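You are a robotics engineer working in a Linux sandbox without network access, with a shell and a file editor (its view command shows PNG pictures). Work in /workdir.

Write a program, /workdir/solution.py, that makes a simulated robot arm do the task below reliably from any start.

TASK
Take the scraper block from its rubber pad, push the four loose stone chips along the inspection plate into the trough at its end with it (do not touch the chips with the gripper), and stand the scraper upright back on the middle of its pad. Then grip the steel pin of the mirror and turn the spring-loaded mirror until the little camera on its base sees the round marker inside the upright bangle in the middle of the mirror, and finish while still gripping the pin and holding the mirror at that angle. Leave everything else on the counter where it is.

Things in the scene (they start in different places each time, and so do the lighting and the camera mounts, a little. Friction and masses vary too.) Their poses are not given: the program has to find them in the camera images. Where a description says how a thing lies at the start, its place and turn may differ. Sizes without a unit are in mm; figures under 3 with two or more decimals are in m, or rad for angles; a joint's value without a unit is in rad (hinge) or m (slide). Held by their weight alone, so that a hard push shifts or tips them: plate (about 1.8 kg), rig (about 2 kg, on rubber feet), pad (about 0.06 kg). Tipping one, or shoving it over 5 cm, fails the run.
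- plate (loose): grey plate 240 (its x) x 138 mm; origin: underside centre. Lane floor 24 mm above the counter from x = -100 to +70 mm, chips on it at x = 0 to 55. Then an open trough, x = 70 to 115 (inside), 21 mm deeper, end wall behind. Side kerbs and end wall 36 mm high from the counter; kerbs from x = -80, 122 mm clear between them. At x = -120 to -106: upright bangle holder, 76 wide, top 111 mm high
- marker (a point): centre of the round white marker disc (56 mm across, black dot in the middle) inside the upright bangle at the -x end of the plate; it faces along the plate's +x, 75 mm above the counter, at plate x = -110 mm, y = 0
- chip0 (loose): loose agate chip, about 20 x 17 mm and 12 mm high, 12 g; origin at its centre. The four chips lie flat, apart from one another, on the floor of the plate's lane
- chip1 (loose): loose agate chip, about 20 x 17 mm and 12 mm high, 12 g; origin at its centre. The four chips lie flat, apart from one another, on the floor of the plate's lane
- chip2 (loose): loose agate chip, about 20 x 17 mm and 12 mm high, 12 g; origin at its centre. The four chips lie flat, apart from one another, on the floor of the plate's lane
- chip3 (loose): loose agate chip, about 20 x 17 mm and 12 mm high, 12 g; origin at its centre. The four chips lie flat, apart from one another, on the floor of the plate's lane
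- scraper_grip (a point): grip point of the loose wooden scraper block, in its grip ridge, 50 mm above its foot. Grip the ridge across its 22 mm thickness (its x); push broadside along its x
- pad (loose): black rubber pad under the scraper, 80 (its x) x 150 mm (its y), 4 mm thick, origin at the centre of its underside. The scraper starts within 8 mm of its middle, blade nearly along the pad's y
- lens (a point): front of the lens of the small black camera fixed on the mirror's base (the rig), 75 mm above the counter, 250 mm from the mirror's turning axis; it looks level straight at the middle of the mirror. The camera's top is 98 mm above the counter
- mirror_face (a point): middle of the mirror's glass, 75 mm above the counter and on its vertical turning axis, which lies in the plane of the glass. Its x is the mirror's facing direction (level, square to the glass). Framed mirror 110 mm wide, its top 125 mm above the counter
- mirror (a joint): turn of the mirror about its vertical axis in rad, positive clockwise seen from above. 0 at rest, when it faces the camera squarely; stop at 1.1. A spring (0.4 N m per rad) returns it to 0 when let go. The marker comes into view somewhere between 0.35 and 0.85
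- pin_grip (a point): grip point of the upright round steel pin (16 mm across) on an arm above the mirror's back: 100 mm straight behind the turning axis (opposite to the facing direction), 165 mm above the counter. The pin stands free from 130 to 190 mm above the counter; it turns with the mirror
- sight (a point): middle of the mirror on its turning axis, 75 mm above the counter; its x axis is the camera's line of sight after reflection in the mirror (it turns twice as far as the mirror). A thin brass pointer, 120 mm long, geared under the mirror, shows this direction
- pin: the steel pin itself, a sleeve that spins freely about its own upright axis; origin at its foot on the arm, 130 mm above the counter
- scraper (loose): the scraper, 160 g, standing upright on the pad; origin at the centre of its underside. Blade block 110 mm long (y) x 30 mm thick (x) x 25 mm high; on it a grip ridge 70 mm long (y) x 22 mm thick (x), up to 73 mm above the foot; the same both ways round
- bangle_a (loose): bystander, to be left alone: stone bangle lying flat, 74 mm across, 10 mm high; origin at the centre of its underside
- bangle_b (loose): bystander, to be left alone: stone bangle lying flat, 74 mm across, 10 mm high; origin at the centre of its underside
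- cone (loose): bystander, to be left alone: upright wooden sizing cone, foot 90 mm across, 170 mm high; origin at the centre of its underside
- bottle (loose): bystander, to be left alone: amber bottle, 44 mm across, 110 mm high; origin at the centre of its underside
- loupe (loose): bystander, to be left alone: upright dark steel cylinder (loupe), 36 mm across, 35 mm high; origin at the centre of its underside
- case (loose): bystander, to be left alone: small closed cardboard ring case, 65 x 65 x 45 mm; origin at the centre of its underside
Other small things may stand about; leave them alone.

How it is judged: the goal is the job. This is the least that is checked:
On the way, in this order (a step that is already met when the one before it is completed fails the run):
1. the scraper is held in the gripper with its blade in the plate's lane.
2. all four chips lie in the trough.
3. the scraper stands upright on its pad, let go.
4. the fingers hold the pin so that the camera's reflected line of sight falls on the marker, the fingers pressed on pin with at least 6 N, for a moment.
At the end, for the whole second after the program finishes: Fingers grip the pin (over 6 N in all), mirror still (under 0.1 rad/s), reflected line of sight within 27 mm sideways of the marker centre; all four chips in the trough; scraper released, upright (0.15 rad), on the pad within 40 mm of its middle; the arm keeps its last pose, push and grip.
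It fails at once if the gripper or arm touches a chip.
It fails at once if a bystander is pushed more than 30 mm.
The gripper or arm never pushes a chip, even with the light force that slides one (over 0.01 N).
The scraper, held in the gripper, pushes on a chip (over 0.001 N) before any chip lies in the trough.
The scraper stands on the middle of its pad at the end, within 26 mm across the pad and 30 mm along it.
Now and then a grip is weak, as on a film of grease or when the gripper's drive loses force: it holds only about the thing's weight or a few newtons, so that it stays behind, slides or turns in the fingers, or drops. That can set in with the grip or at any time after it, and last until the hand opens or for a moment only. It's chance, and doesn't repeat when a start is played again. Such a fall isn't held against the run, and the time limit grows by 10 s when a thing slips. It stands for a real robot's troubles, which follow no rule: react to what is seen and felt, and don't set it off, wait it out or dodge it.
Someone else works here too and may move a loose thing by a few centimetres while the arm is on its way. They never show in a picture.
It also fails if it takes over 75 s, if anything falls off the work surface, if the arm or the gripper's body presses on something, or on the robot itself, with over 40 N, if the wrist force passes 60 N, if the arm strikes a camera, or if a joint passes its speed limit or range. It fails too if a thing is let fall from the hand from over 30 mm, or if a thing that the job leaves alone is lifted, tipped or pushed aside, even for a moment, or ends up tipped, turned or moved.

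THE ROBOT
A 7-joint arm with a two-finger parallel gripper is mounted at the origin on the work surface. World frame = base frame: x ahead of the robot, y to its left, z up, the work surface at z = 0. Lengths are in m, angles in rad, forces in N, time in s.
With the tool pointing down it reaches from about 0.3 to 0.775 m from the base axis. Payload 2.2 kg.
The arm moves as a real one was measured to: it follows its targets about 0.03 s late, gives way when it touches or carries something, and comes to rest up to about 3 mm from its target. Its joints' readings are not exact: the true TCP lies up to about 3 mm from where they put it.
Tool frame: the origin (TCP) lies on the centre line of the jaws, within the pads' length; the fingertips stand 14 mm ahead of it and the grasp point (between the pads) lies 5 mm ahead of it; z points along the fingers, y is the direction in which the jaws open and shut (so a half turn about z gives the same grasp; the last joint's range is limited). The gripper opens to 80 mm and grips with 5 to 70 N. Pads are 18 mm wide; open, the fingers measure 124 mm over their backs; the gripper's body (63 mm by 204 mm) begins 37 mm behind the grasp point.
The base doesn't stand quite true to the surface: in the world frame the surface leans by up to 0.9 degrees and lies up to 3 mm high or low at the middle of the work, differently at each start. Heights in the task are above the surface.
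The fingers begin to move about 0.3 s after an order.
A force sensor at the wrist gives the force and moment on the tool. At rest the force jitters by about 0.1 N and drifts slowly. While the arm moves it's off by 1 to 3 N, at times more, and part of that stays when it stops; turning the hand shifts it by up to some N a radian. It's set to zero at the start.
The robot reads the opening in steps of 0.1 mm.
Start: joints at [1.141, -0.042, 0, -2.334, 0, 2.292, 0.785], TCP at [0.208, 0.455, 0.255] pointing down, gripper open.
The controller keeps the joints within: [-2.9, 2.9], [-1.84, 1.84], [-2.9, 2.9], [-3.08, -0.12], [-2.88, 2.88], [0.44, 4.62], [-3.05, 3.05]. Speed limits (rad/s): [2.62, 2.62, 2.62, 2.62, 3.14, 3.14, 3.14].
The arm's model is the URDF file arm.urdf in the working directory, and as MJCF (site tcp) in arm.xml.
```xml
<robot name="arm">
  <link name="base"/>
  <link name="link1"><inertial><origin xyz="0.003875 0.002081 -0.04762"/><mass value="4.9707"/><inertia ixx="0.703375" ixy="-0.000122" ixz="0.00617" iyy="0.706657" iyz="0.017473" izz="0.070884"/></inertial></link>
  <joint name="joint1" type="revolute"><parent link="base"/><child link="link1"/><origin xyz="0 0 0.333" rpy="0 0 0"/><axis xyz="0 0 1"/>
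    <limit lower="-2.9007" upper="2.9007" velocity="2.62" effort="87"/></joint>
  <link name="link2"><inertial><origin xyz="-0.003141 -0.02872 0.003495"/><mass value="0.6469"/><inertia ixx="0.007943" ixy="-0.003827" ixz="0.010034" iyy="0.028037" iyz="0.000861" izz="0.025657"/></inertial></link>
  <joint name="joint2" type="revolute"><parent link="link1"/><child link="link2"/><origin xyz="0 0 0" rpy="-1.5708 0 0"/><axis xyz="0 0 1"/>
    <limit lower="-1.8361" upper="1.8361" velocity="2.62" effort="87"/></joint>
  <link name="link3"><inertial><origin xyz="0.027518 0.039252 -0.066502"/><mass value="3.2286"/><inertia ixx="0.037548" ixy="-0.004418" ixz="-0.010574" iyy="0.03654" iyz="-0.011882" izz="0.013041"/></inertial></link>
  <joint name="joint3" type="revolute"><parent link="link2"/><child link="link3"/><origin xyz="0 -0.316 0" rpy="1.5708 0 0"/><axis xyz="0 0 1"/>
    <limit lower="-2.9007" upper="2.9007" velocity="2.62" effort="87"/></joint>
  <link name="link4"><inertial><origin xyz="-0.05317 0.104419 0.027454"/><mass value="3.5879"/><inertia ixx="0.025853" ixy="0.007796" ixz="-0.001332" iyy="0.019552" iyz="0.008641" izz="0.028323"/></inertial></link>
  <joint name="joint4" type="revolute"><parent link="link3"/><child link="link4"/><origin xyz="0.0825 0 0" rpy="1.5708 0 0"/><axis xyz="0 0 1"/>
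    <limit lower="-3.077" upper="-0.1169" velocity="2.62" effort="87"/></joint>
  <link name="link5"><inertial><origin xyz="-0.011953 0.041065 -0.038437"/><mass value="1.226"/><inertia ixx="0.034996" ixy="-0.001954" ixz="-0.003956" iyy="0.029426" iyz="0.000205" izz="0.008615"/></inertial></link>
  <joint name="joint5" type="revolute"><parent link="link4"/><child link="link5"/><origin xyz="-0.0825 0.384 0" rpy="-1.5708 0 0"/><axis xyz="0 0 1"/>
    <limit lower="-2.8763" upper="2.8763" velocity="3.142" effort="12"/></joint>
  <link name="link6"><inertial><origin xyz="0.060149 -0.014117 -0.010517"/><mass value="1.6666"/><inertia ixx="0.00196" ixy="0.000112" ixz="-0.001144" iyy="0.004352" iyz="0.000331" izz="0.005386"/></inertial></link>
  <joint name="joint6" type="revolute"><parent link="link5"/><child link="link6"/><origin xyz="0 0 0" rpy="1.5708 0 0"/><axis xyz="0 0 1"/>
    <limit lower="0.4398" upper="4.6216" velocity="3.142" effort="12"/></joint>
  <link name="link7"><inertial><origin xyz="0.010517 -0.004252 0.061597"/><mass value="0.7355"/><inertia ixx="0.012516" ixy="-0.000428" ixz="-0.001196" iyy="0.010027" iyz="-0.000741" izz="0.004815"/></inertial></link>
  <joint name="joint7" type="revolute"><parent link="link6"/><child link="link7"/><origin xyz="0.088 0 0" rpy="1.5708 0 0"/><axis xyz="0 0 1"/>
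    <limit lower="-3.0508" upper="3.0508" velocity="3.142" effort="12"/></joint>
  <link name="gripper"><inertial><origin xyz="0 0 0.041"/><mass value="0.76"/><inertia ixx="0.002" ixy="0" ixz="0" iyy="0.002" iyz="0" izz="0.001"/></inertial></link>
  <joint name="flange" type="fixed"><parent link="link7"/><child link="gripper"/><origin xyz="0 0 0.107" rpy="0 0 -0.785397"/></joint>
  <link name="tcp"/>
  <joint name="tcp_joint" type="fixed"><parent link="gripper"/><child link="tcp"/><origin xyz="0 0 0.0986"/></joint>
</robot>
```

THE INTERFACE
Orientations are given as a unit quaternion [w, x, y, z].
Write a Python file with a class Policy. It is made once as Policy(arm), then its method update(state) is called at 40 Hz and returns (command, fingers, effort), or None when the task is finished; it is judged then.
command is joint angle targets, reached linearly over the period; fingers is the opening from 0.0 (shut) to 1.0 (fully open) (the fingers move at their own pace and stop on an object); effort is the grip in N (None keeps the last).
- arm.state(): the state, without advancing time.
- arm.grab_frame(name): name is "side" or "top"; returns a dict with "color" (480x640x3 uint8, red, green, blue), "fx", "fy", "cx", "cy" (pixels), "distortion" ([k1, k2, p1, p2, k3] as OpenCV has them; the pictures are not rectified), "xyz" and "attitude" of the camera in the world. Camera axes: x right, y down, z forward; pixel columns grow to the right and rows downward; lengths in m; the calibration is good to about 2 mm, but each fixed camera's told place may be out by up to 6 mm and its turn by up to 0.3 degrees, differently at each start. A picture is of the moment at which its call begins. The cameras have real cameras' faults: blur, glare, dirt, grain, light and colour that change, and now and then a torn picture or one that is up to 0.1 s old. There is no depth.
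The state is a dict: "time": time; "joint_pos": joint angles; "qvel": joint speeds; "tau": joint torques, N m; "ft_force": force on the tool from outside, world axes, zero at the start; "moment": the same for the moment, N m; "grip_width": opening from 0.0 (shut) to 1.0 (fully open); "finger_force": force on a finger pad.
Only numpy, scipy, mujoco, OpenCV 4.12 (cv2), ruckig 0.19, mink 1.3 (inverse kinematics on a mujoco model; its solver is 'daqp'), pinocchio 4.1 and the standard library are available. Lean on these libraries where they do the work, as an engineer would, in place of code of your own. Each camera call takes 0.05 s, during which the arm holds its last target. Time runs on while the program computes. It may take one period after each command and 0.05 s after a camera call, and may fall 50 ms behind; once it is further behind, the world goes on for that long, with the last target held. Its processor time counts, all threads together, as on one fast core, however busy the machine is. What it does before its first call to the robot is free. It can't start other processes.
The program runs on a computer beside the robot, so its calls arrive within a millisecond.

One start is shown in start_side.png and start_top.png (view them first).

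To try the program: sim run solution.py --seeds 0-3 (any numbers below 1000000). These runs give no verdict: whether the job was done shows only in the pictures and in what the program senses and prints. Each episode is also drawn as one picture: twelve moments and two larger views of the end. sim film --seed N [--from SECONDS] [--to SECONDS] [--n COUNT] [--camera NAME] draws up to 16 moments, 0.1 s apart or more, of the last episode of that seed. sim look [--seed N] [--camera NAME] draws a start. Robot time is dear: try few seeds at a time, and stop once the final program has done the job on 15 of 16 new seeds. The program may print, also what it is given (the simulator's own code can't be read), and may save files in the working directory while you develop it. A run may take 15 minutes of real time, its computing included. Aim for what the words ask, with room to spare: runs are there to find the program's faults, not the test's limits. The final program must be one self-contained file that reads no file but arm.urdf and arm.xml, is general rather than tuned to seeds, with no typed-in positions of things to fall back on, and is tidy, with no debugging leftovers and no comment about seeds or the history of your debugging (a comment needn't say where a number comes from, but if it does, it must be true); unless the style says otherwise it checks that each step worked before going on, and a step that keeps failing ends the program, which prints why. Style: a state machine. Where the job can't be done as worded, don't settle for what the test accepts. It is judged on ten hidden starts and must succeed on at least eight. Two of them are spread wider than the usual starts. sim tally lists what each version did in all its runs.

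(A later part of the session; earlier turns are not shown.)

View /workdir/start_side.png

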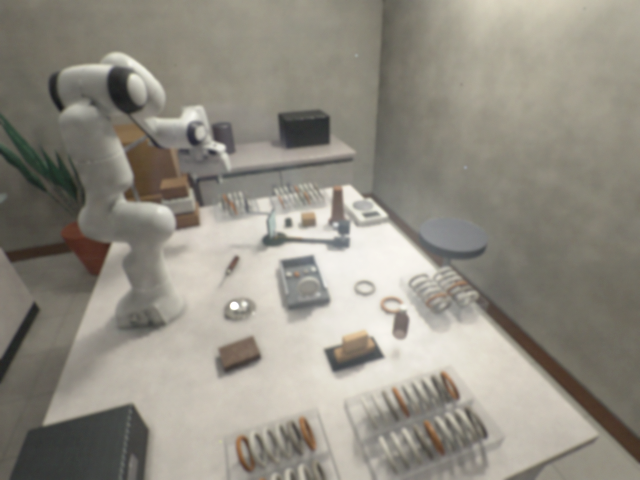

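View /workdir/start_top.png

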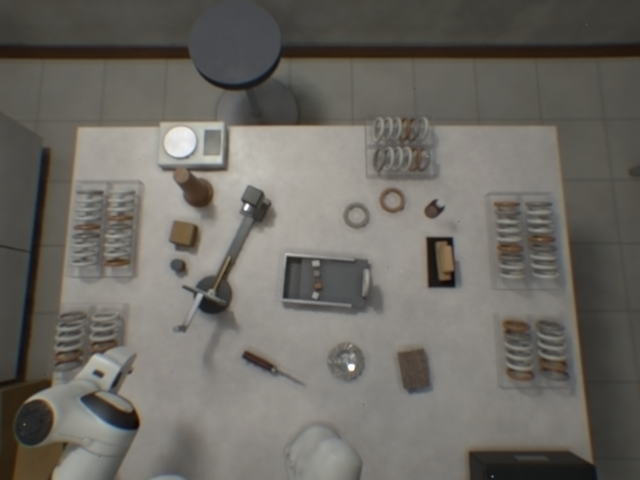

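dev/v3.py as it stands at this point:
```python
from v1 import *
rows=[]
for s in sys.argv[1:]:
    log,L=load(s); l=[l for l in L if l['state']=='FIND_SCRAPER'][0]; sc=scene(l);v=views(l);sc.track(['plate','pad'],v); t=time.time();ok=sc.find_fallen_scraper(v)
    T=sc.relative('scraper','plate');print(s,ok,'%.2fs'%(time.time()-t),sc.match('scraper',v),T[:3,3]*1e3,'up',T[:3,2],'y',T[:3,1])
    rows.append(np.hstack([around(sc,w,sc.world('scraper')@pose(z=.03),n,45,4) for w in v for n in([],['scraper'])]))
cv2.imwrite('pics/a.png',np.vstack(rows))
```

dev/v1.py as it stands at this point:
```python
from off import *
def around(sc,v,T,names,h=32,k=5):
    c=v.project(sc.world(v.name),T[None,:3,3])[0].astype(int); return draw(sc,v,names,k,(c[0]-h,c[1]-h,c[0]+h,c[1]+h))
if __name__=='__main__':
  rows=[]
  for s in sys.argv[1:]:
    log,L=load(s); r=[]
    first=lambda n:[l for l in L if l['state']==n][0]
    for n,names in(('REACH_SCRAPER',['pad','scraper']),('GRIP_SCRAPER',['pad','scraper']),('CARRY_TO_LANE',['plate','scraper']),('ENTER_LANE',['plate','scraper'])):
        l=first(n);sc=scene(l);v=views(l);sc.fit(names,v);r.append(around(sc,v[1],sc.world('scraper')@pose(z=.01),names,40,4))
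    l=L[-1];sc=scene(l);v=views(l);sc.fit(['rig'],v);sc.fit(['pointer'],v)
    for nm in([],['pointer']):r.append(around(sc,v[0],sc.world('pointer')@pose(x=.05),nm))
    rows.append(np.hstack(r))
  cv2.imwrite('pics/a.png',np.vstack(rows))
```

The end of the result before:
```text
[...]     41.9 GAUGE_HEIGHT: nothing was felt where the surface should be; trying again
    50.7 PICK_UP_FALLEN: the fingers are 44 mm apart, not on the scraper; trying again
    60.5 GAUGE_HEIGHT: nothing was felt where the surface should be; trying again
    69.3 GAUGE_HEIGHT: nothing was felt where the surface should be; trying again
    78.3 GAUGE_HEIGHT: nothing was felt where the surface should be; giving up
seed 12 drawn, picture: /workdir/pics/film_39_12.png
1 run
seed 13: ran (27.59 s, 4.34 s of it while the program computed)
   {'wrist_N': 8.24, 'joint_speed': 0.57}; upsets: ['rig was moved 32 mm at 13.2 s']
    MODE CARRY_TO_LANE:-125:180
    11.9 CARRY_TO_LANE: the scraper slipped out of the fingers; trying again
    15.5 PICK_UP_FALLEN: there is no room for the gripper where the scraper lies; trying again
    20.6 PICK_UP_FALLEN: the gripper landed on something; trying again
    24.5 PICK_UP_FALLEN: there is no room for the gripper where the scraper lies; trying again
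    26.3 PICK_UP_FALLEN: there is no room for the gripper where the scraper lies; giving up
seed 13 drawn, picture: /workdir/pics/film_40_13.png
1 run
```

```bash
cd /workdir; export OPENBLAS_NUM_THREADS=1; for s in 10 12 13; do cp -r data/r$s.d data/re$s.d; done; python3 dev/v3.py d10 d12 e10 e12 e13 ; grep -v look data/r10.txt; python3 - <<'E'
import sys; sys.path.insert(0,'dev')
from v1 import *
log,L=load(12)
for i,(n,st,h,g) in enumerate(log):
    if 9.1<st['time']<10: print(n,'%.2f w%.1f f%.1f'%(st['time'],st['grip_width']*80,st['finger_force']),st['ft_force'],h[:3,3]*1e3)
E
```

View /workdir/pics/a.png

View /workdir/pics/film_39_12.png

```text
d10 True 0.65s [0.68] [-257.79  -11.57   10.71] up [-0.78 -0.03  0.62] y [ 0.05 -1.    0.02]
d12 True 0.67s [0.79] [-183.6   -61.7    19.63] up [-0.97 -0.13 -0.22] y [ 0.14 -0.99 -0.03]
e10 True 0.64s [0.76] [-274.29  -14.41   16.52] up [-0.98 -0.21 -0.01] y [ 0.21 -0.98  0.  ]
e12 True 0.66s [0.86] [-278.76 -116.66    2.52] up [0.01 0.   1.  ] y [-0.24  0.97  0.  ]
e13 True 0.73s [0.67] [61.33 14.18 17.07] up [ 0.37 -0.93 -0.05] y [0.93 0.37 0.01]
0.0 SURVEY
1.1 REACH_SCRAPER
4.8 GAUGE_HEIGHT
5.9   touch 0.5
6.2 GRIP_SCRAPER
9.4   grip w21.4 f50.0 F(hand) [-0.2  0.3 -0.5]
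9.4 CARRY_TO_LANE
10.8 FAIL the scraper slipped out of the fingers
10.8 FIND_SCRAPER
13.8 PICK_UP_FALLEN
19.3   grip w69.3 f50.0 F(hand) [-0.7 -0.3 -0.1]
19.9 STAND_UP_FALLEN
25.8   touch -6.5
26.9 FIND_SCRAPER
29.9 REACH_SCRAPER
33.6 GAUGE_HEIGHT
34.8   touch -1.5
35.1 GRIP_SCRAPER
38.3   grip w21.4 f50.0 F(hand) [-0.1  0.2  0.4]
38.3 CARRY_TO_LANE
40.2 ENTER_LANE
41.5   touch -2.5
42.6 SWEEP
45.8 CARRY_TO_PAD
49.6 STAND_ON_PAD
50.6   touch 1.3
50.6 LET_GO
51.5 INSPECT
55.8 GRIP_PIN
59.0   grip w15.2 f25.0 F(hand) [-1.  -0.7  0.3]
59.0 AIM_MIRROR
61.5   grip w15.2 f25.0 F(hand) [-2.8  0.4 -0.5]
61.5   angle 0.614 want 0.614 (0.016 s0.077) (0.042 s0.009) [-100.0 0.0 164.7 y1.571 l0.001] hand [-100.1 -0.8 164.2 y1.571 l0.001]
62.8   grip w15.2 f25.0 F(hand) [-2.7 -0.  -0.4]
62.8   angle 0.631 want 0.614 (-0.030 s0.093) (-0.012 s0.009) [-100.1 0.0 164.7 y1.571 l0.001] hand [-99.9 1.5 163.7 y1.553 l0.002]
64.0   grip w15.2 f25.0 F(hand) [-2.7  0.1  0.2]
64.0   angle 0.623 want 0.614 (-0.030 s0.095) (-0.012 s0.010) [-100.4 0.0 164.7 y1.571 l0.001] hand [-99.8 1.5 163.2 y1.560 l0.004]
65.3   grip w15.2 f25.0 F(hand) [-2.8  0.   0.8]
65.3   angle 0.616 want 0.615 (-0.002 s0.062) (0.032 s0.009) [-100.5 0.0 164.7 y1.571 l0.001] hand [-99.7 0.5 162.8 y1.569 l0.004]
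66.5   grip w15.2 f25.0 F(hand) [-2.7 -0.6 -0.7]
66.5   angle 0.626 want 0.614 (-0.002 s0.061) (0.028 s0.008) [-100.5 0.0 164.7 y1.571 l0.001] hand [-99.5 0.7 162.6 y1.558 l0.005]
66.5 DONE
GRIP_SCRAPER 9.12 w44.6 f0.0 [-0.2   0.46  0.24] [ 544.07 -293.22   78.81]
GRIP_SCRAPER 9.14 w42.1 f0.0 [-0.18  0.48  0.3 ] [ 544.07 -293.23   78.81]
GRIP_SCRAPER 9.17 w39.6 f0.0 [-0.23  0.44  0.  ] [ 544.07 -293.22   78.81]
GRIP_SCRAPER 9.19 w37.2 f0.0 [-0.25  0.26  0.18] [ 544.07 -293.22   78.8 ]
GRIP_SCRAPER 9.22 w34.7 f0.0 [-0.33  0.46  0.19] [ 544.07 -293.22   78.81]
GRIP_SCRAPER 9.24 w32.1 f0.0 [-0.38  0.47  0.09] [ 544.07 -293.22   78.81]
GRIP_SCRAPER 9.27 w29.6 f0.0 [-0.1   0.48  0.31] [ 544.07 -293.22   78.81]
GRIP_SCRAPER 9.29 w27.2 f0.0 [-0.01  0.54  0.37] [ 544.07 -293.22   78.81]
GRIP_SCRAPER 9.32 w24.7 f0.0 [-0.15  0.28  0.3 ] [ 544.07 -293.22   78.8 ]
GRIP_SCRAPER 9.34 w22.2 f0.5 [-0.17  0.96  0.85] [ 544.07 -293.23   78.81]
GRIP_SCRAPER 9.37 w21.4 f50.0 [-0.25  0.39 -0.07] [ 544.07 -293.22   78.8 ]
GRIP_SCRAPER 9.39 w21.4 f50.0 [-0.24  0.32  0.21] [ 544.07 -293.22   78.81]
GRIP_SCRAPER 9.42 w21.4 f50.0 [-0.21  0.23  0.  ] [ 544.07 -293.22   78.81]
GRIP_SCRAPER 9.44 w21.4 f50.0 [-0.24  0.22  0.02] [ 544.07 -293.22   78.81]
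CARRY_TO_LANE 9.47 w21.4 f50.0 [-0.24  0.31  0.23] [ 544.07 -293.22   78.81]
CARRY_TO_LANE 9.49 w21.4 f50.0 [-0.23  0.32  0.01] [ 544.07 -293.22   78.81]
CARRY_TO_LANE 9.52 w21.4 f50.0 [-0.19  0.17  0.14] [ 544.07 -293.22   78.8 ]
CARRY_TO_LANE 9.54 w21.5 f37.5 [-0.13  0.3   0.49] [ 544.07 -293.22   78.81]
CARRY_TO_LANE 9.57 w21.7 f15.8 [-0.14  0.05 -0.68] [ 544.08 -293.23   78.84]
CARRY_TO_LANE 9.59 w21.8 f8.4 [-0.34  0.19 -0.66] [ 544.1  -293.25   78.92]
CARRY_TO_LANE 9.62 w21.8 f6.8 [ 0.22  0.14 -0.98] [ 544.15 -293.27   79.12]
CARRY_TO_LANE 9.64 w21.8 f6.3 [-0.14  0.12 -1.28] [ 544.24 -293.31   79.63]
CARRY_TO_LANE 9.67 w21.8 f6.1 [-0.32  0.4  -1.98] [ 544.36 -293.39   80.6 ]
CARRY_TO_LANE 9.69 w21.8 f6.1 [-0.24  0.46 -2.73] [ 544.55 -293.48   82.24]
CARRY_TO_LANE 9.72 w21.8 f6.0 [ 0.13  0.33 -3.  ] [ 544.78 -293.6    84.69]
CARRY_TO_LANE 9.74 w21.7 f6.0 [ 0.41  0.71 -2.9 ] [ 545.06 -293.74   88.09]
CARRY_TO_LANE 9.77 w18.8 f0.0 [-0.13  0.27 -3.31] [ 545.37 -293.9    92.52]
FIND_SCRAPER 9.79 w13.9 f0.0 [ 0.83  1.3  -2.79] [ 545.73 -294.07   98.01]
FIND_SCRAPER 9.82 w8.9 f0.0 [0.04 0.47 0.15] [ 545.94 -294.16  104.01]
FIND_SCRAPER 9.84 w5.2 f0.0 [0.1  1.   2.56] [ 546.01 -294.17  109.88]
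FIND_SCRAPER 9.87 w3.2 f0.0 [0.33 0.08 4.1 ] [ 545.83 -294.04  114.79]
FIND_SCRAPER 9.89 w1.8 f0.0 [ 0.03 -0.14  3.97] [ 545.44 -293.81  118.27]
FIND_SCRAPER 9.92 w1.1 f0.0 [-0.49  0.16  3.77] [ 544.94 -293.53  120.16]
FIND_SCRAPER 9.94 w0.7 f0.0 [-0.44  0.51  2.88] [ 544.47 -293.27  120.65]
FIND_SCRAPER 9.97 w0.4 f0.0 [-0.01  0.75  0.98] [ 544.07 -293.05  120.24]
FIND_SCRAPER 9.99 w0.4 f0.0 [-0.52  0.96 -0.7 ] [ 543.65 -292.82  119.57]
```

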